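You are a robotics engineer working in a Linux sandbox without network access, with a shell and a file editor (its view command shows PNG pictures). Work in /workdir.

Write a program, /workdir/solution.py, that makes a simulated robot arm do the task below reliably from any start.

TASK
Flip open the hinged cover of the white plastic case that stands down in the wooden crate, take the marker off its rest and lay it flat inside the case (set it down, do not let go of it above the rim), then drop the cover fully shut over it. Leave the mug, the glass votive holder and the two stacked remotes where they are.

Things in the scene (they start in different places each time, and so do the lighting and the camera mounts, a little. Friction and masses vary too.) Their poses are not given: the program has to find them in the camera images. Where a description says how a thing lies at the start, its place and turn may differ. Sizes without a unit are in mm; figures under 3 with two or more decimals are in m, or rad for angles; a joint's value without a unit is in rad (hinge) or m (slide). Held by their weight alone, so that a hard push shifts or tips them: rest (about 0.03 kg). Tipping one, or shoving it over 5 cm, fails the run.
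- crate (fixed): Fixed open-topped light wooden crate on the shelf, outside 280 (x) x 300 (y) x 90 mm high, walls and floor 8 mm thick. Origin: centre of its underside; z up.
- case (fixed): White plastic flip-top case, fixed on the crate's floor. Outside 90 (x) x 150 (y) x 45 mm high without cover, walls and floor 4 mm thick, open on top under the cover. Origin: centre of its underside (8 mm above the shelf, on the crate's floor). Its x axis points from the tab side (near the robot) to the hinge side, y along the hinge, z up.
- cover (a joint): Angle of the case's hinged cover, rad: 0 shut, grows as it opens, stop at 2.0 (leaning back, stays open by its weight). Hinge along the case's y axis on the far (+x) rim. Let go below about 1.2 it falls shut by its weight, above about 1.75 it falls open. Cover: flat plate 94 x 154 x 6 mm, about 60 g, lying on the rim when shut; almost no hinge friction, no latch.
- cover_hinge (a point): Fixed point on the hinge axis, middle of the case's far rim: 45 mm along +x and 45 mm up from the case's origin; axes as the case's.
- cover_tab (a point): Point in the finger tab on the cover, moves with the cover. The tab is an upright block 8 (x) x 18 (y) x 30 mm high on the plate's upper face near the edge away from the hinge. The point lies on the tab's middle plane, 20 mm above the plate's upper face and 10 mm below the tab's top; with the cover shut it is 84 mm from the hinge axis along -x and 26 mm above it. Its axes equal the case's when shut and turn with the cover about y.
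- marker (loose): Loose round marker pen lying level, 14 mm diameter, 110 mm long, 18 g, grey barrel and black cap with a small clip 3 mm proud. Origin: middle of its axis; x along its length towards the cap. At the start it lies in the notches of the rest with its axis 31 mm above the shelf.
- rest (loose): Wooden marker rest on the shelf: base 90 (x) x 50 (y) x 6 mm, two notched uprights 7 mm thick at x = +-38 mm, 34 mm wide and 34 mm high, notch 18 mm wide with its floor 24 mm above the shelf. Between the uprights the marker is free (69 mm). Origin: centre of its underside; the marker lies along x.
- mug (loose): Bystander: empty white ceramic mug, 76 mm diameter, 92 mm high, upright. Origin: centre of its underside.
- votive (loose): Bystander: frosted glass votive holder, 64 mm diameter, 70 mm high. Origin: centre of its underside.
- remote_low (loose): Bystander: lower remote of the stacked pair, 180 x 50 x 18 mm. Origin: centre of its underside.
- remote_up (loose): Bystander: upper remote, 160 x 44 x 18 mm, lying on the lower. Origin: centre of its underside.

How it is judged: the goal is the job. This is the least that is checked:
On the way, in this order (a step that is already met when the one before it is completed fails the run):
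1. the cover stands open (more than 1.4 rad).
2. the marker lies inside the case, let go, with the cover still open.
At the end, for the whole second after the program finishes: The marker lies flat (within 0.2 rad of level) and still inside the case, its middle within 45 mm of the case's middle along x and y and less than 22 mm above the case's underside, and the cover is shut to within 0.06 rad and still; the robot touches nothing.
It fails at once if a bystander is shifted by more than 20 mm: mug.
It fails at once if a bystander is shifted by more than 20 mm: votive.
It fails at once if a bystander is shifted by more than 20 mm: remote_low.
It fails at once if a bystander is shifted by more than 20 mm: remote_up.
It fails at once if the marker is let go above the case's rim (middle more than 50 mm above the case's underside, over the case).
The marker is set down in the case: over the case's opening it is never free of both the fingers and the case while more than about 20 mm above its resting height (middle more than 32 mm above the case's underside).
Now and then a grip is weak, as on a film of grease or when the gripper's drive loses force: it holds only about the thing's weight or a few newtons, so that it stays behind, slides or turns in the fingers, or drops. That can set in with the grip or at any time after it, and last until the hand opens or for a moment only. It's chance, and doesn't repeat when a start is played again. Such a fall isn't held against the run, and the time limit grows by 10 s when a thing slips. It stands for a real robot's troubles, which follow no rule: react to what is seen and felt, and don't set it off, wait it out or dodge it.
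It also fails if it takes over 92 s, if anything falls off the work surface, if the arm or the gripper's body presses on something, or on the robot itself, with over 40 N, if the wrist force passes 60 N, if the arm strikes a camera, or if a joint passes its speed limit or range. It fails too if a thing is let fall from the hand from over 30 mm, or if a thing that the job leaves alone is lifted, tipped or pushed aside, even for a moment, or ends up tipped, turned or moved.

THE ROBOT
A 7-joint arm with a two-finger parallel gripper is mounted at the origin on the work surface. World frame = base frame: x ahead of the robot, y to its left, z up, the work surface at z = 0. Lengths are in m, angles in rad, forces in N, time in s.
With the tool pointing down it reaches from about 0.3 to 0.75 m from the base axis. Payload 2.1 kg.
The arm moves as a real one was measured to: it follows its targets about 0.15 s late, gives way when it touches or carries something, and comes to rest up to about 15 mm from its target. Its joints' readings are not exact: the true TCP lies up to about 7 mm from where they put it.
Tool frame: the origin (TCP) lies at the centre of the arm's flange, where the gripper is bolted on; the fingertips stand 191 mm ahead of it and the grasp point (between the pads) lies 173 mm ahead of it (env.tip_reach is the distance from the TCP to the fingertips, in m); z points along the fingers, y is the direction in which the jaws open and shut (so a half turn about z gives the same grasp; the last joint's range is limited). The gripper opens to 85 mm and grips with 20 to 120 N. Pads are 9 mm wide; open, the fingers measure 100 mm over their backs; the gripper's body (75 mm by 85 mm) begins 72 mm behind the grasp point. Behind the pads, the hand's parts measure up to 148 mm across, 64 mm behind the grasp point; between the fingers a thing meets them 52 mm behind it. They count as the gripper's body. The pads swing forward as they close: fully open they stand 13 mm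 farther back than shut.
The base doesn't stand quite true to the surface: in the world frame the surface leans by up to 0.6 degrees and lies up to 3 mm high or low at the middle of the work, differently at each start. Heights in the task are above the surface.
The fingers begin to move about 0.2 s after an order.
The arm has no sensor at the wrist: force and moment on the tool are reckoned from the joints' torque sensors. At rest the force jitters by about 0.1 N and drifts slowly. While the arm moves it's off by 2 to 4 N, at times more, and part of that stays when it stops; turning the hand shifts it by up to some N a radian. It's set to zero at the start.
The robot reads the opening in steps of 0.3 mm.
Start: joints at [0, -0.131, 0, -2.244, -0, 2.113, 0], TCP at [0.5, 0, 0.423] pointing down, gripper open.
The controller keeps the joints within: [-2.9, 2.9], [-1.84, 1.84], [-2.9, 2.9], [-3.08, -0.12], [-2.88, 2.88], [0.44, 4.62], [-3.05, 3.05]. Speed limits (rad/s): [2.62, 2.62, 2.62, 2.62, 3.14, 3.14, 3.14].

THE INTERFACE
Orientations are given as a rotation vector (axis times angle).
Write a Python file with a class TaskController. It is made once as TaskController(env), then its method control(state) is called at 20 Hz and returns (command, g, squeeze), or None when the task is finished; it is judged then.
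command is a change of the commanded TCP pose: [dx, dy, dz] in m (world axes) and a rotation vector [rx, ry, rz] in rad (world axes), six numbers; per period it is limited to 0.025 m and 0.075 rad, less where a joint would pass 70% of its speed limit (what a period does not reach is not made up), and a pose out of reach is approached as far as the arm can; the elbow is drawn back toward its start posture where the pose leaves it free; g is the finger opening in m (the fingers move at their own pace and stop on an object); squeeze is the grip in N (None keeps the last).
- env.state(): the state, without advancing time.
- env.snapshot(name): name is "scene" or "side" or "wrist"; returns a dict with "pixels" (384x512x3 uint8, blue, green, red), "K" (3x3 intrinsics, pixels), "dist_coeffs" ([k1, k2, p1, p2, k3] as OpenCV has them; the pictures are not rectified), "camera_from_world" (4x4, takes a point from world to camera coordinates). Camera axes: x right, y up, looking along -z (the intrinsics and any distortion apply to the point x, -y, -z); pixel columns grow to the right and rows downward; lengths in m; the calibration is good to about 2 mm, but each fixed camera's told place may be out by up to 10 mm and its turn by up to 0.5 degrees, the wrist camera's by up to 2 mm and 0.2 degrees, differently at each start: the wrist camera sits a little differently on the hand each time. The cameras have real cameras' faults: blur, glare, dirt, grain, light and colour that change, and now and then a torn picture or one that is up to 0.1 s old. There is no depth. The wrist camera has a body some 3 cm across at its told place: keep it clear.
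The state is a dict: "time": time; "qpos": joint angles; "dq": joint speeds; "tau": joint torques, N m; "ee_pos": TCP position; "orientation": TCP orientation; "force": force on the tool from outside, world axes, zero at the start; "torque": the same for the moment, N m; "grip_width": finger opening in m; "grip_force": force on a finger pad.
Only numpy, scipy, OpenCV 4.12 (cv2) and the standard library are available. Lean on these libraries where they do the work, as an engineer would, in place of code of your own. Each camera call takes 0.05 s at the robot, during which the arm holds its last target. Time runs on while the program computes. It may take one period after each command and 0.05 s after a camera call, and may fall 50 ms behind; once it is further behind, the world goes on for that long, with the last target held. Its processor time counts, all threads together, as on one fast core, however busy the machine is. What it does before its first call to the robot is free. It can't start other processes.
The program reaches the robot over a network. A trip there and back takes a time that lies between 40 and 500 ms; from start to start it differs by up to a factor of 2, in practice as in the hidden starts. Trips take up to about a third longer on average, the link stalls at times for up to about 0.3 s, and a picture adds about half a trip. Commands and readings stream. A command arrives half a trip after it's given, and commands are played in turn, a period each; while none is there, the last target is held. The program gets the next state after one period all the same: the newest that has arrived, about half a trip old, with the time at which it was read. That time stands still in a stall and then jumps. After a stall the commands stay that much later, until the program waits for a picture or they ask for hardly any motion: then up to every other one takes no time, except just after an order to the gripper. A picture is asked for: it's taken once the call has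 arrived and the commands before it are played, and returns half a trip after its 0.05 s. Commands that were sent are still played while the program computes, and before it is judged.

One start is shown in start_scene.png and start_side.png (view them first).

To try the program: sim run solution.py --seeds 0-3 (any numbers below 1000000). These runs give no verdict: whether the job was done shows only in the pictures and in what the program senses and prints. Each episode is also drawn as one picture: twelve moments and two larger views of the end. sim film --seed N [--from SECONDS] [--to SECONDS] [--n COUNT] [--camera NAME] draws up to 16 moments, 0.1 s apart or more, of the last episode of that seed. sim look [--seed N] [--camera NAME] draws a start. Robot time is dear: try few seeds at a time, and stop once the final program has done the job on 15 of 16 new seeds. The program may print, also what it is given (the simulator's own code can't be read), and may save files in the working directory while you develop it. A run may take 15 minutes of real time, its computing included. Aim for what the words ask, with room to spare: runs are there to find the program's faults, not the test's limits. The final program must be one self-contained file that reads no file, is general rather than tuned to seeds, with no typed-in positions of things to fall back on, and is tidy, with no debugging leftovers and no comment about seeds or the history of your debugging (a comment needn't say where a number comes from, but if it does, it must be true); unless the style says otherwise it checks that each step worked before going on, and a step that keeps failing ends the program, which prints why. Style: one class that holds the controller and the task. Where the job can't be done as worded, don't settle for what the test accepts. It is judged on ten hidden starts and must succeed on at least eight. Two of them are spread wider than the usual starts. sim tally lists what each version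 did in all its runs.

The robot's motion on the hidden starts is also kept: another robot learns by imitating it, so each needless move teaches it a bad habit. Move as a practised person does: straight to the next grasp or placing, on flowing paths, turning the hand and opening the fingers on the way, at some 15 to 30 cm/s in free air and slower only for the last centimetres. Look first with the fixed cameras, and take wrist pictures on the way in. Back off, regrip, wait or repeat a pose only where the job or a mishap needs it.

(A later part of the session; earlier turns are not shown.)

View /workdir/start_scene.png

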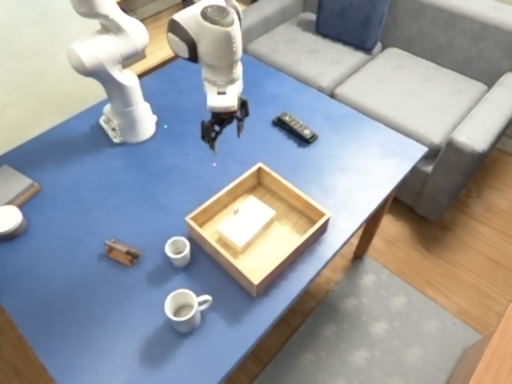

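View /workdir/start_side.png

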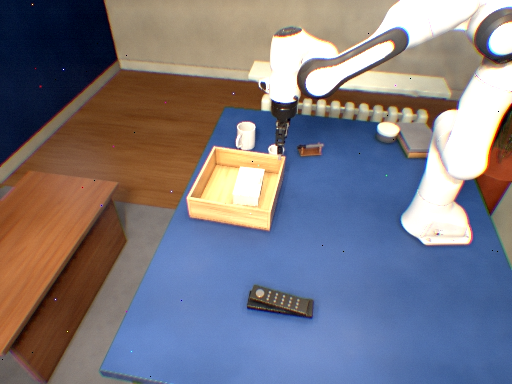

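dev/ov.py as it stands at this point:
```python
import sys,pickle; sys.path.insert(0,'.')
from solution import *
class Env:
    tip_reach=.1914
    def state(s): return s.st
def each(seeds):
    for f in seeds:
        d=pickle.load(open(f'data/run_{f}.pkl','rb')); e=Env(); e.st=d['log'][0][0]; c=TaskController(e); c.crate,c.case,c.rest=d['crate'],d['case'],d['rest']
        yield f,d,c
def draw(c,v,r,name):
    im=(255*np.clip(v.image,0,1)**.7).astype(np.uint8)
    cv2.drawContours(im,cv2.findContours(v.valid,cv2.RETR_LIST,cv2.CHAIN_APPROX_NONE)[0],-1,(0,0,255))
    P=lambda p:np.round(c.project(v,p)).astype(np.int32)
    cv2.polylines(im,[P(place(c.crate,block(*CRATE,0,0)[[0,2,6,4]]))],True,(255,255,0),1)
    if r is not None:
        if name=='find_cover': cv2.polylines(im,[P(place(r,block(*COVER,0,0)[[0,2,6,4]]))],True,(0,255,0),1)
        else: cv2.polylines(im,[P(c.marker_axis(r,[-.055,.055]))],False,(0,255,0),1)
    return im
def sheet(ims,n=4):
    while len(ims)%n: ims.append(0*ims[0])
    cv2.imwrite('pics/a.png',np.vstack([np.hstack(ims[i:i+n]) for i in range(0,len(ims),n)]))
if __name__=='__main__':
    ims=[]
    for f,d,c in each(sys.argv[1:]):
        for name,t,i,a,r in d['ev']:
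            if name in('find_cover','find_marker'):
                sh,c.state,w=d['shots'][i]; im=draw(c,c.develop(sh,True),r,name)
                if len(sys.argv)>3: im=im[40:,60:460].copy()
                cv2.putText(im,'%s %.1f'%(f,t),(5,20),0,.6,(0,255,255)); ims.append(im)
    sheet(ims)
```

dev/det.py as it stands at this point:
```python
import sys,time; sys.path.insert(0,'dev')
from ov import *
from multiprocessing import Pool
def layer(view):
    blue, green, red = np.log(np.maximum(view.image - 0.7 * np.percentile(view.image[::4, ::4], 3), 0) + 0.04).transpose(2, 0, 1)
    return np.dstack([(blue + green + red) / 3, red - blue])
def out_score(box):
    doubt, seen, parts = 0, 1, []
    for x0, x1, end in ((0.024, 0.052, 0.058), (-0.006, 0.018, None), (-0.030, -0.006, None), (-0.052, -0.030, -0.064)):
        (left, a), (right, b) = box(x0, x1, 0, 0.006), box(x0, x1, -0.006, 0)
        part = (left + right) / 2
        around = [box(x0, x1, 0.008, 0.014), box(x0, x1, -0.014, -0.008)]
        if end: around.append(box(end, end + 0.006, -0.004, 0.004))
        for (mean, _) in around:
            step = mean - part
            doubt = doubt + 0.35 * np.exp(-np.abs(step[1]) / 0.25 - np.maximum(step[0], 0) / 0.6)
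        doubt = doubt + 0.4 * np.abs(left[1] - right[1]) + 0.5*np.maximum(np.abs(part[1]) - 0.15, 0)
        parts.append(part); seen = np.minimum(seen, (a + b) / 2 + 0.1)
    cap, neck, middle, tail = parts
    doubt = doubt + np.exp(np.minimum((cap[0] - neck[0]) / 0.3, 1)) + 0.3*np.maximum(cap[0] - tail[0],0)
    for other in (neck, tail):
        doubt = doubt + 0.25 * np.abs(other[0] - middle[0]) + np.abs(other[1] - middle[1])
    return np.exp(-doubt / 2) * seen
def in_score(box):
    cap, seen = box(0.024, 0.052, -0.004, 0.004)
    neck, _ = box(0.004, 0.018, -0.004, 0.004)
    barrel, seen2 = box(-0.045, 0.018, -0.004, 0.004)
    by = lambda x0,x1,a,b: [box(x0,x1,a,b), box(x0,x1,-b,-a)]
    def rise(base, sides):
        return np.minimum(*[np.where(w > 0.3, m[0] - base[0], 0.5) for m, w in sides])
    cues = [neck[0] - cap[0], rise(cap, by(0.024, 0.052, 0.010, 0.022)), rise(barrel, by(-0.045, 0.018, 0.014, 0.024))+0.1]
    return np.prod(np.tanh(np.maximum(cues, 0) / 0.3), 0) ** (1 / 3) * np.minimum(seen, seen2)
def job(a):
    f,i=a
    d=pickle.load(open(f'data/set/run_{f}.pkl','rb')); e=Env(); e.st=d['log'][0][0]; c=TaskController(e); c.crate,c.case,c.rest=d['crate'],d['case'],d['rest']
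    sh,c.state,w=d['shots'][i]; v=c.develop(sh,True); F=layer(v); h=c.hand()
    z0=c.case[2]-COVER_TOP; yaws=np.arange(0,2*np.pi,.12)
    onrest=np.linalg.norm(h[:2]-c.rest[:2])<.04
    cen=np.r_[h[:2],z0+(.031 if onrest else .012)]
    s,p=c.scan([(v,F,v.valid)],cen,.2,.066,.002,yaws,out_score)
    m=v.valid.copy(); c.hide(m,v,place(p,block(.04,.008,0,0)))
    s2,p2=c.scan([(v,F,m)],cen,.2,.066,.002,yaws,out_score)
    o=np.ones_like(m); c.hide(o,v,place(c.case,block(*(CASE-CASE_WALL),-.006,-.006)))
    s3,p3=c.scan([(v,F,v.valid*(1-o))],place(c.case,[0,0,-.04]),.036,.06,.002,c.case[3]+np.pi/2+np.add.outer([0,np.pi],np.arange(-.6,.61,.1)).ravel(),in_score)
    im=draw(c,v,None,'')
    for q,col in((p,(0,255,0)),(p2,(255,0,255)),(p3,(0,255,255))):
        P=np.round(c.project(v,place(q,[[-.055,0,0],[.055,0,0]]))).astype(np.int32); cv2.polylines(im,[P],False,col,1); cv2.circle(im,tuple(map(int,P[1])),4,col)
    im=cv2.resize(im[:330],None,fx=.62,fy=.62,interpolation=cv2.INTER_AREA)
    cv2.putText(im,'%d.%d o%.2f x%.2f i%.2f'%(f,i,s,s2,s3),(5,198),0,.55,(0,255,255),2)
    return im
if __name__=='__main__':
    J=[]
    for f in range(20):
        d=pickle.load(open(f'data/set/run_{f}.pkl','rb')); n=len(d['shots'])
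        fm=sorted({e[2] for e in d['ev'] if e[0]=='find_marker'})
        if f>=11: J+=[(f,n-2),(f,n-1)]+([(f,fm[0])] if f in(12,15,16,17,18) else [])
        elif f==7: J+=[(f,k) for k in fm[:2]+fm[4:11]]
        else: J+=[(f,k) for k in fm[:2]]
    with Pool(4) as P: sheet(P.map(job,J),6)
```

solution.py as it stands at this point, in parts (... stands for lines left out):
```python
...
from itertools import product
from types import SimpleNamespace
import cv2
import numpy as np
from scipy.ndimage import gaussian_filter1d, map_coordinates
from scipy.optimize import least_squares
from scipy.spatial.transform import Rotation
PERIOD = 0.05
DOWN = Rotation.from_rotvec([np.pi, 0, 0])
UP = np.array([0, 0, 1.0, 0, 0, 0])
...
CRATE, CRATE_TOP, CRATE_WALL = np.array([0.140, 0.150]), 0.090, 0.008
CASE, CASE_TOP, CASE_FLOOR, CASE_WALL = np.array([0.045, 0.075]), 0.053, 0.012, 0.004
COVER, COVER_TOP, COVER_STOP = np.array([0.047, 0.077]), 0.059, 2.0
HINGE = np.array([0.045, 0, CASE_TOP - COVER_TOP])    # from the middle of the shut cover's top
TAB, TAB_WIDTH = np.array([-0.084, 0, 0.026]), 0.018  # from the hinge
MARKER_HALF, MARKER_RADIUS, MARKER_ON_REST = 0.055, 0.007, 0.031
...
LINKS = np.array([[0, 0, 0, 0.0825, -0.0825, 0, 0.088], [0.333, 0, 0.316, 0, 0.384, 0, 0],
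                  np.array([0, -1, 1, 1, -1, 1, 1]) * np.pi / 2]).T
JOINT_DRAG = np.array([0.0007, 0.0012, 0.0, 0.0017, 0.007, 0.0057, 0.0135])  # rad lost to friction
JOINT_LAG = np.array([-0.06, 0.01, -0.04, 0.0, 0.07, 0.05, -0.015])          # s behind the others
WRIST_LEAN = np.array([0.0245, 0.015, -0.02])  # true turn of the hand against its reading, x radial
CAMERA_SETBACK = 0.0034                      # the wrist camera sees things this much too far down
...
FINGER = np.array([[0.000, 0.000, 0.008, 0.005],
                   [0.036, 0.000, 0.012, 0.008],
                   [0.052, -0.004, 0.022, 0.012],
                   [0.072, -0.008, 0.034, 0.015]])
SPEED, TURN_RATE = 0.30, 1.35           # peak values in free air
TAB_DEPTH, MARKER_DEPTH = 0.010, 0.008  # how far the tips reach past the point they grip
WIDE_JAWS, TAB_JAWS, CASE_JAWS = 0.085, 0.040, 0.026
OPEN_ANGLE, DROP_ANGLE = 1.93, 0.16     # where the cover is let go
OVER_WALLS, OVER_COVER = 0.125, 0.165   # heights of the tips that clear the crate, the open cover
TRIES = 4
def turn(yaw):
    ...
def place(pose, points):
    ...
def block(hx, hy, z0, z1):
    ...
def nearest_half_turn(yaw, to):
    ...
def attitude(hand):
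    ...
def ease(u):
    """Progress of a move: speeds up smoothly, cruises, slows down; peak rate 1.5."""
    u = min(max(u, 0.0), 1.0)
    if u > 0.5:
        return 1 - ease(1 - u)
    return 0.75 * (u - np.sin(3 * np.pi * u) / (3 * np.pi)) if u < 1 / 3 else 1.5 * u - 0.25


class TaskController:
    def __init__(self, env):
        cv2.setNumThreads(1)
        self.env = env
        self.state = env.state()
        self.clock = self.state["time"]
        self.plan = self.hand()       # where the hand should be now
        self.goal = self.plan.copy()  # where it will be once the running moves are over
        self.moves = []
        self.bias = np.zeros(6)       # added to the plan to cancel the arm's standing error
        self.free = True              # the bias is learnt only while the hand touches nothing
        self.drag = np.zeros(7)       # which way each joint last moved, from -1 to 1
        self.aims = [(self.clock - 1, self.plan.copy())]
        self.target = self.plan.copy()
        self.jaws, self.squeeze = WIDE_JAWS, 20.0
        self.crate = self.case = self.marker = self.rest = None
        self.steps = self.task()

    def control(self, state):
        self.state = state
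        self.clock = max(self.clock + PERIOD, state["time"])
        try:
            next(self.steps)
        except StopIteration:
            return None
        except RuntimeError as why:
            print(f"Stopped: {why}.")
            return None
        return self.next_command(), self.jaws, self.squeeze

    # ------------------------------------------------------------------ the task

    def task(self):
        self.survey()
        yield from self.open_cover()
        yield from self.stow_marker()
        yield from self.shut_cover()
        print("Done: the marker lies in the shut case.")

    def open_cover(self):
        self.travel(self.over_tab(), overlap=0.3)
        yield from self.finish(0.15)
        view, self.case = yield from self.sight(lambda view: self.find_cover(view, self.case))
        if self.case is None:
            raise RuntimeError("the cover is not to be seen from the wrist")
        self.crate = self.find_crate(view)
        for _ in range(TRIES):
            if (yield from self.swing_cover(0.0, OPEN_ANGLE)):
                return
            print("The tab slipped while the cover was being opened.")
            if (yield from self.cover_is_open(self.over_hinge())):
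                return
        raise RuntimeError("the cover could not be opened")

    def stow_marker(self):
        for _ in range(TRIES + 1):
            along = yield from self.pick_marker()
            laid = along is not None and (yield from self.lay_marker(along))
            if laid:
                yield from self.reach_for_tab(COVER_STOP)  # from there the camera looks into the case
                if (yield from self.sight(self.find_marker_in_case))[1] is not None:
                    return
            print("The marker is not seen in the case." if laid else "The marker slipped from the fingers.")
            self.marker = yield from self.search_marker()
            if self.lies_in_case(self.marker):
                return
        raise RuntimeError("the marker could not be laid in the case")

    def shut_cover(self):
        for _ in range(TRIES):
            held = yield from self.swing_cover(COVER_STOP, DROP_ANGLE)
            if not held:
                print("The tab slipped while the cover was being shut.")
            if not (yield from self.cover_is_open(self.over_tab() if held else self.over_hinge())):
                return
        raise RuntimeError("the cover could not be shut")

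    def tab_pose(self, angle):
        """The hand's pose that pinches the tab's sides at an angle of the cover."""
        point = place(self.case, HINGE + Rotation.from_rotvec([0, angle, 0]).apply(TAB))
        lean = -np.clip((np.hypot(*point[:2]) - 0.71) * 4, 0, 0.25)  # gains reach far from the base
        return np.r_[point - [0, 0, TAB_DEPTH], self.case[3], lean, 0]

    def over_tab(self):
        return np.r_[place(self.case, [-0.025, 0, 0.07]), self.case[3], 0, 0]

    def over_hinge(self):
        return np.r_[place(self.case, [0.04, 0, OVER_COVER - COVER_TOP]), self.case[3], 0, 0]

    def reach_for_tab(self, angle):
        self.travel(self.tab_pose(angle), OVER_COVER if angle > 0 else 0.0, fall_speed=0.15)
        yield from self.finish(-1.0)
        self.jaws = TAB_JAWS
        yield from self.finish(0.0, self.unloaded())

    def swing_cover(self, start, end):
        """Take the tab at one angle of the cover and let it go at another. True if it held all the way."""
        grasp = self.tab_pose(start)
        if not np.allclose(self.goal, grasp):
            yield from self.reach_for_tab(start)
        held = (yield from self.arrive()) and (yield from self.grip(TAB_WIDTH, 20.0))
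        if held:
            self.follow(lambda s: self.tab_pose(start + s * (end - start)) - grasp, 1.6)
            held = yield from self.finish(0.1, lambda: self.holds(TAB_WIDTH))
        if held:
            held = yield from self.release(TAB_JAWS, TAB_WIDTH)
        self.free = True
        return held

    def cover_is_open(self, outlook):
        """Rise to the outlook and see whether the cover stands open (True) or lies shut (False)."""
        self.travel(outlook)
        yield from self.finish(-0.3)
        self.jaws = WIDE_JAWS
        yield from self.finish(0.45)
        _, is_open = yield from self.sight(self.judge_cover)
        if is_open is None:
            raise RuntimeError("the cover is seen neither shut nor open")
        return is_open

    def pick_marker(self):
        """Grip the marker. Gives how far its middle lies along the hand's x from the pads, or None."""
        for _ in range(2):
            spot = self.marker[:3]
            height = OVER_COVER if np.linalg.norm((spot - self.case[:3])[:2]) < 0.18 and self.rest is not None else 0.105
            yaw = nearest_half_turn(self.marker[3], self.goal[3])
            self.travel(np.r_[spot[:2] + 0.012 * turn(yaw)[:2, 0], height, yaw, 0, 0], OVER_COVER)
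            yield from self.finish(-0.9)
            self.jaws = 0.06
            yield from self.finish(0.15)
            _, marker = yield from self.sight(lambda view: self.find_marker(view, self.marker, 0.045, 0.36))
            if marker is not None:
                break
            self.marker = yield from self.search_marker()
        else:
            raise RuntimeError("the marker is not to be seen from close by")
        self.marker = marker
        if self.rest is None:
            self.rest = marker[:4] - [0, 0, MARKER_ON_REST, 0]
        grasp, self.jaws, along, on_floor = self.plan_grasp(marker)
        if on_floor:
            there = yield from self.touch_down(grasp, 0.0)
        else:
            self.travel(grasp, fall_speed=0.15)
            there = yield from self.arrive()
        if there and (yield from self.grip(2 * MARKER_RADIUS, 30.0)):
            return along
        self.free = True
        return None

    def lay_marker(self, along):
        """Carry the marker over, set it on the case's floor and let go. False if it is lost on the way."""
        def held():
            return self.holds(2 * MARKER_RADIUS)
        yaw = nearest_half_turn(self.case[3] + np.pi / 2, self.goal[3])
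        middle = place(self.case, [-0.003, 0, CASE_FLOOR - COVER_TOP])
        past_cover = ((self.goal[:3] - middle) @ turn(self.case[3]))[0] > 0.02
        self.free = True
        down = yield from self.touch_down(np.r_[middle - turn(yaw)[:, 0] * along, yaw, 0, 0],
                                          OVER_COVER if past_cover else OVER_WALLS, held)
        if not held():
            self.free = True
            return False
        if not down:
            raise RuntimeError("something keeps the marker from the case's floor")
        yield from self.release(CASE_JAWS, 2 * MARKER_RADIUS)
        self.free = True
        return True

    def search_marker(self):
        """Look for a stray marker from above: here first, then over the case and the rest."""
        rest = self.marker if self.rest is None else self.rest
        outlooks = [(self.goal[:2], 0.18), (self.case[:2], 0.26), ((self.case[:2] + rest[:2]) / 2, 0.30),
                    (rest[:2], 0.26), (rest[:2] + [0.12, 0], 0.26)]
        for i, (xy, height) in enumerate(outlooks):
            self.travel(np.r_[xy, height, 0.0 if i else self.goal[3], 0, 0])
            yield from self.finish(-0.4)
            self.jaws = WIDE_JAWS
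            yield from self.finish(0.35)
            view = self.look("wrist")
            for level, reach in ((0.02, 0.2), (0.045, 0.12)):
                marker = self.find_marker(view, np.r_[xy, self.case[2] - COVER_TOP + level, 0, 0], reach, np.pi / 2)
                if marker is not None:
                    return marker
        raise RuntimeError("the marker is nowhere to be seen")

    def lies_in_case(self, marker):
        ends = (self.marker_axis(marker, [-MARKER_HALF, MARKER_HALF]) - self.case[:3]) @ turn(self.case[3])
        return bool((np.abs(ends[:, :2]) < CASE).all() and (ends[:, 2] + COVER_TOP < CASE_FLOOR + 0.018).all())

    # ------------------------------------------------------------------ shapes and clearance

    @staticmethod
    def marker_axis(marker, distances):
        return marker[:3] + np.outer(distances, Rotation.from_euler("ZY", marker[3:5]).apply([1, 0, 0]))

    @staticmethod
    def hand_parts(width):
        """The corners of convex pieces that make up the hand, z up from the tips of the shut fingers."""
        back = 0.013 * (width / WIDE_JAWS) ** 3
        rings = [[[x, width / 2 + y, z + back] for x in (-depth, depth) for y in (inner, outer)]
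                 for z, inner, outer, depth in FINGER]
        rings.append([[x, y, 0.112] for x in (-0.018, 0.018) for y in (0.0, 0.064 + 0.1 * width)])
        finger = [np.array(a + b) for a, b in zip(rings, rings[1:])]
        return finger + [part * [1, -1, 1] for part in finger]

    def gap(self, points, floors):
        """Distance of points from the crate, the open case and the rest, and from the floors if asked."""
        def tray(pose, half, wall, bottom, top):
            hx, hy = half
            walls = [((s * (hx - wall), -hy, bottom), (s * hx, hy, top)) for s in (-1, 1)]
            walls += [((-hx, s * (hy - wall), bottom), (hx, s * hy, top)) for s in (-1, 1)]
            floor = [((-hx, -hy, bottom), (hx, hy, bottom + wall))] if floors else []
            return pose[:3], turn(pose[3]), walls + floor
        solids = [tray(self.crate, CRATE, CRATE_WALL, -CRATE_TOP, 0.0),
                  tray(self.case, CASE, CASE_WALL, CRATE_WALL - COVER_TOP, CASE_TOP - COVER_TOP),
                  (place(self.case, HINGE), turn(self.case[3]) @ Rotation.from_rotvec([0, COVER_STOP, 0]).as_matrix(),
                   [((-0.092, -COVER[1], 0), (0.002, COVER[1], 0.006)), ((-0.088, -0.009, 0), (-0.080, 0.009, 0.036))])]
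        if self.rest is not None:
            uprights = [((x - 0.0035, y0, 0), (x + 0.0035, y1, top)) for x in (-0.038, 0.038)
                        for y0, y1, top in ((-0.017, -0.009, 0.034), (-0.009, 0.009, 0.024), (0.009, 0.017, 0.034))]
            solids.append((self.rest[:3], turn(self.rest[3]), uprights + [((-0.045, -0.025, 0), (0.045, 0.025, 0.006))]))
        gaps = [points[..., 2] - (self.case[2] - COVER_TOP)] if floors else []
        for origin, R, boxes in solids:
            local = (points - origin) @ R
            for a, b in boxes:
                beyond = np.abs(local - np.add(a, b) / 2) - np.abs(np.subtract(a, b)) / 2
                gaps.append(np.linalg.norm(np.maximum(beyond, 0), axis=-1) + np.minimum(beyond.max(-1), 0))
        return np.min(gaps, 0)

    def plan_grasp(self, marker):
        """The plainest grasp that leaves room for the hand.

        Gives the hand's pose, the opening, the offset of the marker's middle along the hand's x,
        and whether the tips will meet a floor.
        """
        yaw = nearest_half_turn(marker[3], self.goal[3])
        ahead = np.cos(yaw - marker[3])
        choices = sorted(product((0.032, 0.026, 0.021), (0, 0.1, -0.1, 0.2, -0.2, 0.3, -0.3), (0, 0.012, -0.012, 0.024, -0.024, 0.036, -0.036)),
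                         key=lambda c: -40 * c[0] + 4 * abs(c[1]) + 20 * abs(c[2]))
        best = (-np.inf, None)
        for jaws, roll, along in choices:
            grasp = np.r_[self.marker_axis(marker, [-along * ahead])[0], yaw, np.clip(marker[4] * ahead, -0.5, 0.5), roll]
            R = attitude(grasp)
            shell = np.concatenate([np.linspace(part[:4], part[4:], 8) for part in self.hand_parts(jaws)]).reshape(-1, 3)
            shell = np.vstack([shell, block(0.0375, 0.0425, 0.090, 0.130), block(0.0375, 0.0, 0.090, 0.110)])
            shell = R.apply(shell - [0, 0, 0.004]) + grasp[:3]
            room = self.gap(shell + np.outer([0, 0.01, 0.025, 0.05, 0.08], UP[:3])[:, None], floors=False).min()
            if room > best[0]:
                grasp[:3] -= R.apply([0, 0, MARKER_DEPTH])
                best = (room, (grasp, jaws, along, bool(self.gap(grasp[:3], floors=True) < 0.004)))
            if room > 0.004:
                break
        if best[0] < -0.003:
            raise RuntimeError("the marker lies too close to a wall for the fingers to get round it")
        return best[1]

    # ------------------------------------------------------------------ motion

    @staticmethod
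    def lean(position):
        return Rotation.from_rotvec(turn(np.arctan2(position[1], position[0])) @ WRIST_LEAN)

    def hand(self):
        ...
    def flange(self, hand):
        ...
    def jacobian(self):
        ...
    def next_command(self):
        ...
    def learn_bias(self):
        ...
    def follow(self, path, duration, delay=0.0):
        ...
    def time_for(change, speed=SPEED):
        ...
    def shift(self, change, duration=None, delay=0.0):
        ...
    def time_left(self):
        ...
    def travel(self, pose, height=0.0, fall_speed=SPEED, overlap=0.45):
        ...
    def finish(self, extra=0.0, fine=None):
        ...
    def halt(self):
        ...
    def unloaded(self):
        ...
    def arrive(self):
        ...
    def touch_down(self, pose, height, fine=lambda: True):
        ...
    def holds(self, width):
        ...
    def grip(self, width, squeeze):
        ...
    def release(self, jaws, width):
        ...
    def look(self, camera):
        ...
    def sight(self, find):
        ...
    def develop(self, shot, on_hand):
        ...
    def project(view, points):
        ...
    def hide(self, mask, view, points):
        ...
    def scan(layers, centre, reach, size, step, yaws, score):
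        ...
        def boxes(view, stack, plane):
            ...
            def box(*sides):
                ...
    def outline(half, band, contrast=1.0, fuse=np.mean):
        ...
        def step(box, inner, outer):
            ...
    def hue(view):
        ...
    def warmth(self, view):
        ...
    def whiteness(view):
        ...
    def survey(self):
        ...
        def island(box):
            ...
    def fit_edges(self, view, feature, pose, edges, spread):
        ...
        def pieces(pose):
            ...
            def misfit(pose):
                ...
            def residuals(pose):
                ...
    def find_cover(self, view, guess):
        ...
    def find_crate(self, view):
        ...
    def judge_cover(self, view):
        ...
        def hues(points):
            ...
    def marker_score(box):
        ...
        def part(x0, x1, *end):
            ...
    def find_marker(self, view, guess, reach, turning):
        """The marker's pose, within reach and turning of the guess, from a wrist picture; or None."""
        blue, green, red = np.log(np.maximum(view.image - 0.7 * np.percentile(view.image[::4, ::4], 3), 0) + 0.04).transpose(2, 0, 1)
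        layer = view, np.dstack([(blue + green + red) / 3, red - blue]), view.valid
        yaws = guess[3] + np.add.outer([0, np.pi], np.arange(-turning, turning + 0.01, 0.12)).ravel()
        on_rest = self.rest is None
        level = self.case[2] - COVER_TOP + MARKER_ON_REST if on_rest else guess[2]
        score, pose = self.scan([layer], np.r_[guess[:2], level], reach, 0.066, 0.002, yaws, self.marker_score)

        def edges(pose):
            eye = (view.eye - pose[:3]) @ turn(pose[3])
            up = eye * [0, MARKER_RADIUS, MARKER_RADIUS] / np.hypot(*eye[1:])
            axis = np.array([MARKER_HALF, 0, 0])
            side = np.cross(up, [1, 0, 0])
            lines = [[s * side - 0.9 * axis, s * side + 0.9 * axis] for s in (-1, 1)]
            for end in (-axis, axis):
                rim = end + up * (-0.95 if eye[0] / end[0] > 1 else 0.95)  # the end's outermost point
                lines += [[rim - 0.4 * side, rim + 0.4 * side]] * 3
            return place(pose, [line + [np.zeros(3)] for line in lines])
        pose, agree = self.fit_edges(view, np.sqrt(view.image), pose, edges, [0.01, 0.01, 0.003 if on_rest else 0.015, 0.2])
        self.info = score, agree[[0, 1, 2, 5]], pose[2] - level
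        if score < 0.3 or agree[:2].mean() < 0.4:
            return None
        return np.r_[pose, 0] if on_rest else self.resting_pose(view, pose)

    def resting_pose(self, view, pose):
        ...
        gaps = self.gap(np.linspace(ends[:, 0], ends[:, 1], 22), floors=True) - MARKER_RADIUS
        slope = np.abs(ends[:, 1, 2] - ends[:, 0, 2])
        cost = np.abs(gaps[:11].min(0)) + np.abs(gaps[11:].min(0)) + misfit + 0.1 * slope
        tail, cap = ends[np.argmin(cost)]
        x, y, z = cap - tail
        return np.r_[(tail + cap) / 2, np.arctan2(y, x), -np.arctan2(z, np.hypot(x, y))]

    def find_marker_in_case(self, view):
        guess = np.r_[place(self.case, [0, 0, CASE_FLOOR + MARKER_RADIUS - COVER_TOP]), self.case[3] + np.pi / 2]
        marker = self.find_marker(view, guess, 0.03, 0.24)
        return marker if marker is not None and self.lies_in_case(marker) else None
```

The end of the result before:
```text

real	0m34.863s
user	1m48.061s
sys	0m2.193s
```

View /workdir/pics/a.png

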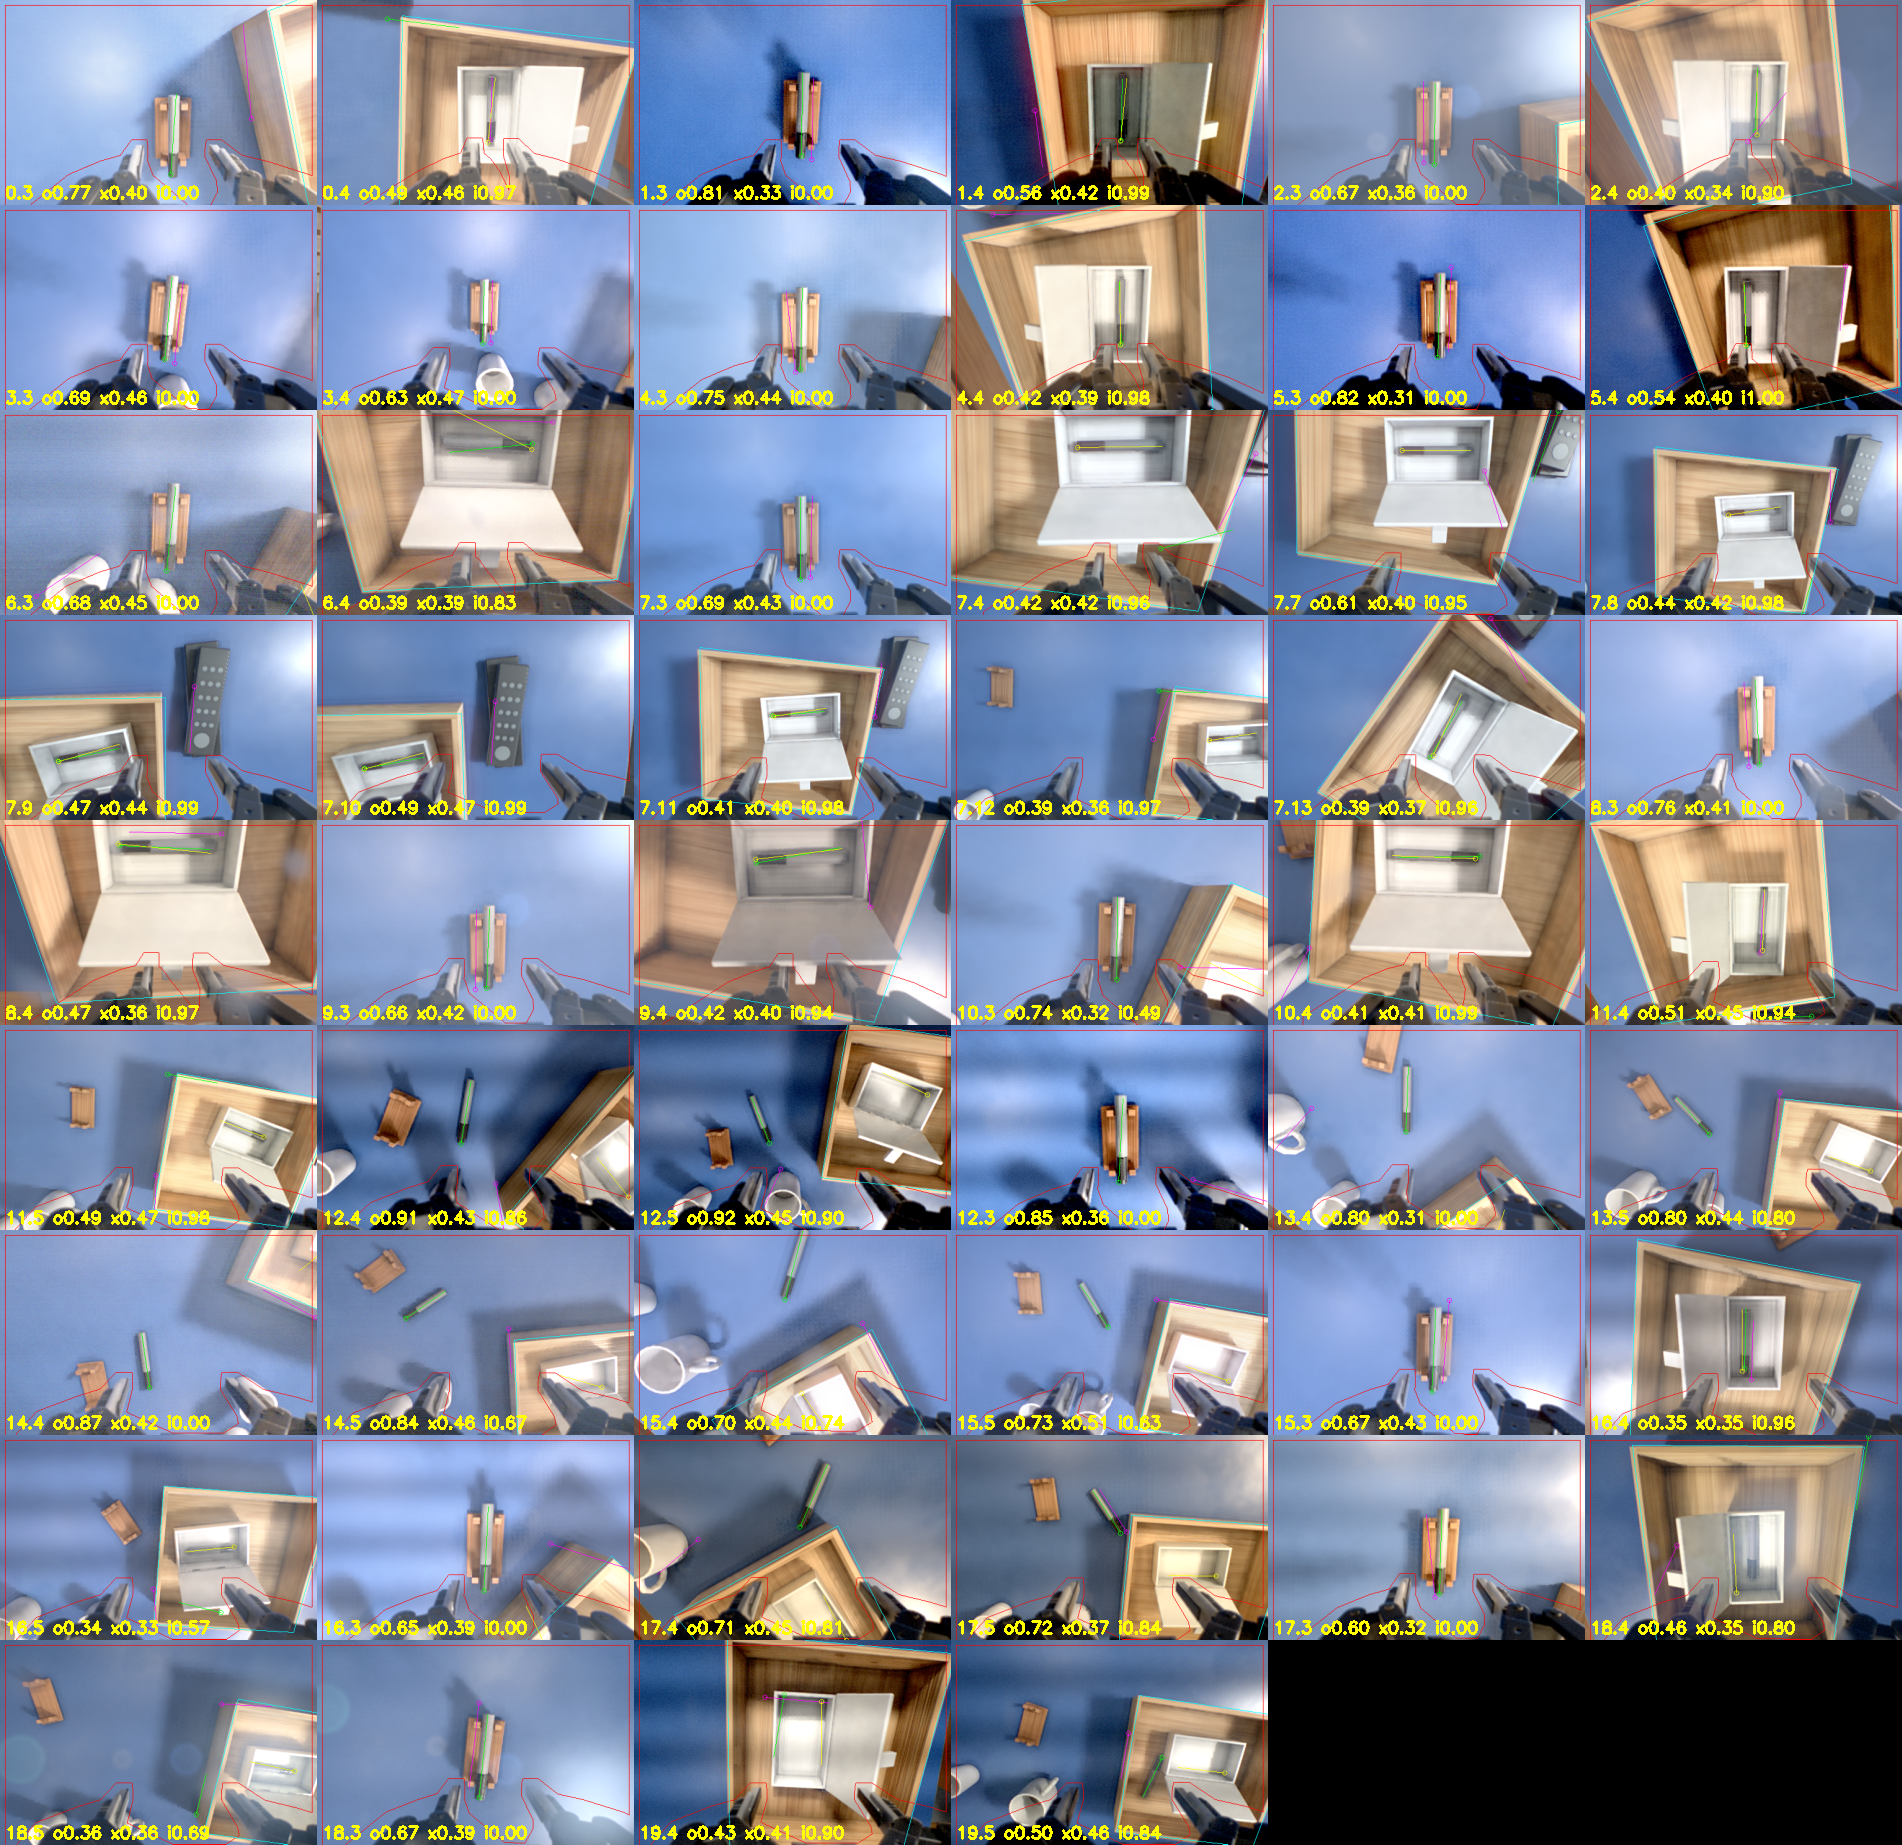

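```bash
cd /workdir; python3 - <<'E'
s=open('solution.py').read()
def rep(a,b):
    global s
    assert s.count(a)==1,a
    s=s.replace(a,b)
a=s.index('    @staticmethod\n    def marker_score('); b=s.index('        def edges(pose):\n            eye')
s=s[:a]+'''    @staticmethod
    def tones(view):
        """Log brightness and hue, with the veil of any glare taken off."""
        clear = np.maximum(view.image - 0.7 * np.percentile(view.image[::4, ::4], 3), 0)
        blue, green, red = np.log(clear + 0.04).transpose(2, 0, 1)
        return np.dstack([(blue + green + red) / 3, red - blue])

    @staticmethod
    def marker_on_colour(box):
        """Score of a dark cap and an even grey barrel against a coloured or brighter ground."""
        doubt, seen, parts = 0, 1, []
        for x0, x1, beyond in ((0.024, 0.052, [0.058]), (-0.006, 0.018, []), (-0.030, -0.006, []), (-0.052, -0.030, [-0.064])):
            (left, left_seen), (right, right_seen) = box(x0, x1, 0, 0.006), box(x0, x1, -0.006, 0)
            part = (left + right) / 2
            ground = [box(x0, x1, 0.008, 0.014)[0], box(x0, x1, -0.014, -0.008)[0]]
            for other in ground + [box(x, x + 0.006, -0.004, 0.004)[0] for x in beyond]:
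                brighter, tint = other - part
                doubt += 0.35 * np.exp(-np.abs(tint) / 0.25 - np.maximum(brighter, 0) / 0.6)
            doubt += 0.4 * np.abs(left[1] - right[1]) + 0.5 * np.maximum(np.abs(part[1]) - 0.15, 0)
            doubt += 0.1 * np.abs(ground[0][1] - ground[1][1])
            seen = np.minimum(seen, (left_seen + right_seen) / 2 + 0.1)
            parts.append(part)
        cap, neck, middle, tail = parts
        doubt += np.exp(np.minimum((cap[0] - neck[0]) / 0.3, 1)) + 0.3 * np.maximum(cap[0] - tail[0], 0)
        for part in (neck, tail):
            doubt += 0.25 * np.abs(part[0] - middle[0]) + np.abs(part[1] - middle[1])
        return np.exp(-doubt / 2) * seen

    @staticmethod
    def marker_on_white(box):
        """Score of a dark cap on a dim streak: in the case the barrel merges with its own shadow."""
        def darker(x0, x1, near, far):
            (inside, _), _ = box(x0, x1, -0.004, 0.004)
            return np.minimum(box(x0, x1, near, far)[0][0], box(x0, x1, -far, -near)[0][0]) - inside
        (cap, _), seen = box(0.024, 0.052, -0.004, 0.004)
        (neck, _), neck_seen = box(0.004, 0.018, -0.004, 0.004)
        cues = [neck - cap, darker(0.024, 0.052, 0.008, 0.018), darker(-0.045, 0.018, 0.012, 0.020) + 0.1]
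        return np.cbrt(np.prod(np.tanh(np.maximum(cues, 0) / 0.3), 0)) * np.minimum(seen, neck_seen)

    def marker_in_case(self, view, turning, least):
        """Whether the marker is seen, with at least that score, to lie clear of the rim on the case's floor."""
        outside = np.ones_like(view.valid)
        self.hide(outside, view, place(self.case, block(*CASE, CASE_TOP - COVER_TOP, CASE_TOP - COVER_TOP)))
        middle = place(self.case, [0, 0, CASE_FLOOR + MARKER_RADIUS - COVER_TOP])
        score, pose = self.scan([(view, self.tones(view), view.valid * (1 - outside))], middle, 0.026, 0.06, 0.002,
                                self.both_ways(self.case[3] + np.pi / 2, turning), self.marker_on_white)
        offset = (pose[:3] - middle) @ turn(self.case[3])
        self.info = score, offset[:2], pose[3] - self.case[3]
        return bool(score > least and abs(offset[1]) < 0.021)

    @staticmethod
    def both_ways(yaw, turning):
        return yaw + np.add.outer([0, np.pi], np.arange(-turning, turning + 0.01, 0.12)).ravel()

    def find_marker(self, view, guess, reach, turning):
        """The marker's pose, within reach and turning of the guess, from a wrist picture; or None."""
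        on_rest = self.rest is None
        level = self.case[2] - COVER_TOP + MARKER_ON_REST if on_rest else guess[2]
        score, pose = self.scan([(view, self.tones(view), view.valid)], np.r_[guess[:2], level], reach, 0.066, 0.002,
                                self.both_ways(guess[3], turning), self.marker_on_colour)

'''+s[b:]
rep("[0.01, 0.01, 0.003 if on_rest else 0.015, 0.2])","[0.003, 0.003, 0.003 if on_rest else 0.012, 0.06])")
s=s[:s.index('    def find_marker_in_case')].rstrip()+'\n'
open('solution.py','w').write(s)
E
cat > dev/det2.py <<'E'
import sys,time; sys.path.insert(0,'dev')
from ov import *
from multiprocessing import Pool
np.set_printoptions(precision=2,suppress=True,linewidth=200)
def job(a):
    f,i=a
    d=pickle.load(open(f'data/set/run_{f}.pkl','rb')); e=Env(); e.st=d['log'][0][0]; c=TaskController(e); c.crate,c.case,c.rest=d['crate'],d['case'],d['rest']
    sh,c.state,w=d['shots'][i]; v=c.develop(sh,True); h=c.hand()
    z0=c.case[2]-COVER_TOP
    onrest=np.linalg.norm(h[:2]-c.rest[:2])<.04
    cen=np.r_[h[:2],z0+(.031 if onrest else .015),0,0]
    got=[]; rp=c.resting_pose; fe=c.fit_edges
    def spy(*a): r=fe(*a); got.append(r[0]); return r
    c.fit_edges=spy
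    r=c.find_marker(v,cen,.16,np.pi/2); i1=c.info
    ins=c.marker_in_case(v,.6,.3); i3=c.info
    c.hide(v.valid,v,place(got[0],block(.04,.008,0,0)))
    r2=c.find_marker(v,cen,.16,np.pi/2); i2=c.info
    return '%2d.%-2d o %.2f %s z%5.1f | x %.2f %s | in %.2f %s %.2f | %s'%(f,i,i1[0],i1[1],i1[2]*1e3,i2[0],i2[1],i3[0],i3[1]*1e3,i3[2],None if r is None else np.r_[(r[2]-z0)*1e3,r[4]])
if __name__=='__main__':
    J=[]
    for f in range(20):
        d=pickle.load(open(f'data/set/run_{f}.pkl','rb')); n=len(d['shots'])
        fm=sorted({e[2] for e in d['ev'] if e[0]=='find_marker'})
        if f>=11: J+=[(f,n-2),(f,n-1)]+([(f,fm[0])] if f in(12,15,16,17,18) else [])
        elif f==7: J+=[(f,k) for k in fm[:2]+fm[4:11]]
        else: J+=[(f,k) for k in fm[:2]]
    with Pool(4) as P: print('\n'.join(P.map(job,J)))
E
time OMP_NUM_THREADS=1 python3 dev/det2.py
```

```text
 0.3  o 0.78 [1.  0.8 1.  1. ] z -1.9 | x 0.35 [0.17 0.33 0.   0.  ] | in 0.00 [  6.78 -36.14] 0.97 | [29.46 -0.  ]
 0.4  o 0.46 [1.   0.88 1.   1.  ] z  4.4 | x 0.36 [0. 1. 0. 0.] | in 0.97 [ 6. -0.] 4.71 | [18.96 -0.  ]
 1.3  o 0.76 [0.9 1.  1.  1. ] z  4.1 | x 0.30 [0. 1. 1. 1.] | in 0.00 [  6.78 -36.14] 0.97 | [35.19 -0.  ]
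 1.4  o 0.57 [1.   0.86 1.   1.  ] z  2.8 | x 0.37 [0.57 0.57 1.   0.  ] | in 0.99 [ 4. -6.] 4.71 | [18.69 -0.  ]
 2.3  o 0.61 [0.8 1.  1.  1. ] z -3.0 | x 0.33 [0.8 0.1 1.  0. ] | in 0.00 [  6.78 -36.14] 0.97 | [28.32 -0.  ]
 2.4  o 0.39 [0. 1. 1. 1.] z 25.8 | x 0.35 [0.25 0.5  1.   0.  ] | in 0.90 [-6. -4.] 1.57 | [19.32 -0.08]
 3.3  o 0.69 [0.9 1.  1.  1. ] z  0.2 | x 0.41 [0.2 0.9 1.  1. ] | in 0.00 [  6.78 -36.14] 0.97 | [31.1 -0. ]
 3.4  o 0.61 [1.   0.86 1.   1.  ] z -4.1 | x 0.44 [0. 1. 1. 0.] | in 0.00 [  6.78 -36.14] 0.97 | [31.1 -0. ]
 4.3  o 0.73 [1. 1. 1. 1.] z -0.4 | x 0.42 [0.5 0.1 1.  1. ] | in 0.00 [  6.78 -36.14] 0.97 | [30.04 -0.  ]
 4.4  o 0.43 [0.88 0.38 1.   1.  ] z 14.2 | x 0.38 [0.11 1.   0.   0.  ] | in 0.98 [-2.  4.] 1.57 | [19.54 -0.  ]
 5.3  o 0.77 [0.9 1.  1.  1. ] z -0.4 | x 0.24 [1. 0. 1. 1.] | in 0.00 [  6.78 -36.14] 0.97 | [30.7 -0. ]
 5.4  o 0.54 [0.71 1.   1.   0.  ] z-12.7 | x 0.37 [0.25 0.75 1.   1.  ] | in 1.00 [-16.  -2.] 4.71 | [18.7 -0. ]
 6.3  o 0.64 [0.9 1.  1.  1. ] z  1.2 | x 0.41 [0.6 0.2 1.  1. ] | in 0.00 [  6.78 -36.14] 0.97 | [32.32 -0.  ]
 6.4  o 0.39 [0.5 0.6 1.  1. ] z-10.2 | x 0.38 [0.  0.7 0.  0. ] | in 0.72 [1.27 6.2 ] 1.69 | [18.82 -0.  ]
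 7.3  o 0.68 [0.9 0.9 1.  1. ] z -6.5 | x 0.40 [0.4 0.  1.  1. ] | in 0.00 [  6.78 -36.14] 0.97 | [24.85  0.01]
 7.4  o 0.39 [0.9 0.8 1.  1. ] z-10.2 | x 0.38 [0.8 0.  0.  0. ] | in 0.96 [-4. -2.] 4.71 | [18.85 -0.01]
 7.7  o 0.54 [0.22 0.89 1.   0.  ] z -4.1 | x 0.39 [0.   0.56 0.   1.  ] | in 0.95 [-4. -2.] 4.71 | [ 6.85 -0.01]
 7.8  o 0.39 [1. 1. 1. 1.] z 14.1 | x 0.35 [1. 0. 1. 1.] | in 0.98 [-6. -4.] 4.71 | [19.6 -0. ]
 7.9  o 0.45 [0.75 1.   1.   1.  ] z  7.5 | x 0.40 [0.5  0.62 1.   0.  ] | in 0.99 [-6. -6.] 4.71 | [18.85 -0.01]
 7.10 o 0.42 [0.62 0.88 1.   0.  ] z -4.2 | x 0.37 [0.38 0.25 0.   1.  ] | in 0.99 [-7.7  -2.94] 4.83 | [6.85 0.01]
 7.11 o 0.39 [1. 1. 0. 1.] z  0.9 | x 0.36 [1.   0.43 0.   0.  ] | in 0.98 [-6. -4.] 4.71 | [18.85 -0.01]
 7.12 o 0.33 [0.5  0.33 1.   0.  ] z -4.4 | x 0.31 [0.67 0.33 0.   1.  ] | in 0.96 [-2.46  3.73] 4.83 | [74.35  0.44]
 7.13 o 0.36 [0.75 0.88 0.   1.  ] z  2.1 | x 0.34 [0.43 0.57 0.   0.  ] | in 0.96 [-6. -2.] 4.71 | [40.6  -0.38]
 8.3  o 0.72 [1.  0.8 1.  1. ] z  2.1 | x 0.37 [1.  0.2 1.  1. ] | in 0.00 [  6.78 -36.14] 0.97 | [33.2   0.01]
 8.4  o 0.48 [1.   0.82 1.   1.  ] z -2.8 | x 0.40 [0.18 0.   1.   1.  ] | in 0.96 [-0.48 -3.97] 4.59 | [18.95 -0.  ]
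 9.3  o 0.70 [1. 1. 1. 1.] z  3.1 | x 0.42 [0.8 0.  1.  0. ] | in 0.00 [  6.78 -36.14] 0.97 | [34.45 -0.  ]
 9.4  o 0.41 [0.2 0.7 1.  1. ] z 12.1 | x 0.39 [0.4 0.3 0.  0. ] | in 0.93 [-9.45 -5.17] 4.83 | [19.45 -0.  ]
10.3  o 0.75 [0.9 0.8 1.  1. ] z -1.0 | x 0.29 [0.4 0.1 0.  0. ] | in 0.22 [ -5.65 -13.42] 1.45 | [30.31 -0.  ]
10.4  o 0.43 [0.7 1.  1.  1. ] z  2.8 | x 0.32 [1. 0. 0. 1.] | in 0.99 [-2. -8.] 1.57 | [19.06  0.01]
11.4  o 0.45 [1.   0.71 1.   1.  ] z  6.3 | x 0.31 [0.71 0.57 1.   1.  ] | in 0.94 [-10.  -4.] 1.57 | [19.15 -0.  ]
11.5  o 0.39 [0.   0.83 0.   1.  ] z -9.0 | x 0.30 [0.4 0.6 1.  1. ] | in 0.96 [-6. -6.] 1.57 | [ 5.65 -0.  ]
12.4  o 0.86 [1.   0.75 1.   1.  ] z -6.2 | x 0.36 [0.83 0.17 0.   0.  ] | in 0.66 [-7.91 34.49] 0.97 | [ 7.35 -0.  ]
12.5  o 0.91 [1.   0.83 1.   1.  ] z-10.3 | x 0.37 [0.6 0.4 1.  1. ] | in 0.78 [-28.93  22.7 ] 1.69 | [ 7.35 -0.  ]
12.3  o 0.79 [0.9 0.9 1.  1. ] z  4.9 | x 0.33 [0.78 0.   0.   0.  ] | in 0.00 [  6.78 -36.14] 0.97 | [35.85 -0.  ]
13.4  o 0.76 [0.88 1.   1.   1.  ] z -8.1 | x 0.25 [0.17 0.17 0.   0.  ] | in 0.00 [  6.78 -36.14] 0.97 | [ 6.84 -0.01]
13.5  o 0.77 [1. 1. 1. 1.] z -9.7 | x 0.38 [0.83 0.5  0.   0.  ] | in 0.47 [-20.98  23.66] 1.69 | [ 6.84 -0.01]
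14.4  o 0.80 [1. 1. 1. 1.] z -7.5 | x 0.36 [1.   0.71 1.   0.  ] | in 0.00 [  6.78 -36.14] 0.97 | [ 6.86 -0.  ]
14.5  o 0.75 [1. 1. 1. 1.] z -5.6 | x 0.37 [1. 1. 0. 1.] | in 0.63 [-22.4   17.84] 1.33 | [ 6.86 -0.  ]
15.4  o 0.72 [0.78 0.78 0.   1.  ] z-14.8 | x 0.38 [0. 1. 0. 0.] | in 0.50 [-20.74  21.67] 1.69 | [ 7.14 -0.01]
15.5  o 0.77 [0.83 0.67 1.   1.  ] z-11.3 | x 0.43 [1.   0.67 0.   1.  ] | in 0.45 [-17.01  24.14] 1.69 | [7.14 0.01]
15.3  o 0.64 [0.9 1.  1.  1. ] z -3.6 | x 0.37 [0.9 0.1 0.  1. ] | in 0.00 [  6.78 -36.14] 0.97 | [27.39 -0.  ]
16.4  o 0.35 [0.71 1.   1.   1.  ] z  5.0 | x 0.34 [0.14 0.86 1.   1.  ] | in 0.92 [14.  4.] 1.57 | [18.78 -0.  ]
16.5  o 0.31 [0.8 0.2 1.  1. ] z 17.7 | x 0.30 [1. 0. 0. 1.] | in 0.55 [12.  2.] 1.57 | [40.53  0.04]
16.3  o 0.62 [0.9 1.  1.  1. ] z  3.4 | x 0.35 [0.18 0.55 1.   0.  ] | in 0.00 [  6.78 -36.14] 0.97 | [33.78 -0.  ]
17.4  o 0.67 [1.   0.75 1.   1.  ] z -9.9 | x 0.37 [0.12 0.88 1.   1.  ] | in 0.69 [-22.94  26.94] 4.59 | [ 7.36 -0.  ]
17.5  o 0.69 [1.   0.67 1.   1.  ] z -9.9 | x 0.33 [1.   0.83 1.   1.  ] | in 0.48 [-17.01  24.14] 1.69 | [ 7.36 -0.  ]
17.3  o 0.60 [1. 1. 1. 1.] z -1.9 | x 0.28 [0.6 0.2 1.  0. ] | in 0.00 [  6.78 -36.14] 0.97 | [29.86 -0.  ]
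18.4  o 0.34 [0.14 0.43 0.   1.  ] z -5.1 | x 0.39 [0.17 0.5  1.   0.  ] | in 0.72 [28.93 22.7 ] 1.45 | None
18.5  o 0.35 [0.8 0.2 1.  1. ] z  9.3 | x 0.32 [0.2  0.17 0.   1.  ] | in 0.67 [ 4. -6.] 1.57 | [80.49  0.29]
18.3  o 0.67 [0.9 1.  1.  1. ] z  0.5 | x 0.37 [0.3 0.9 1.  1. ] | in 0.00 [  6.78 -36.14] 0.97 | [31.74 -0.  ]
19.4  o 0.40 [0.5  0.75 1.   1.  ] z -0.4 | x 0.37 [1.  0.5 1.  1. ] | in 0.41 [-13.78  22.14] 2.05 | [57.7  -0.41]
19.5  o 0.51 [0.4 0.8 1.  1. ] z -6.7 | x 0.38 [0.4 0.4 0.  1. ] | in 0.39 [-7.29 25.04] 1.93 | [14.95 -0.  ]

real	0m35.013s
user	1m46.891s
sys	0m2.316s
```

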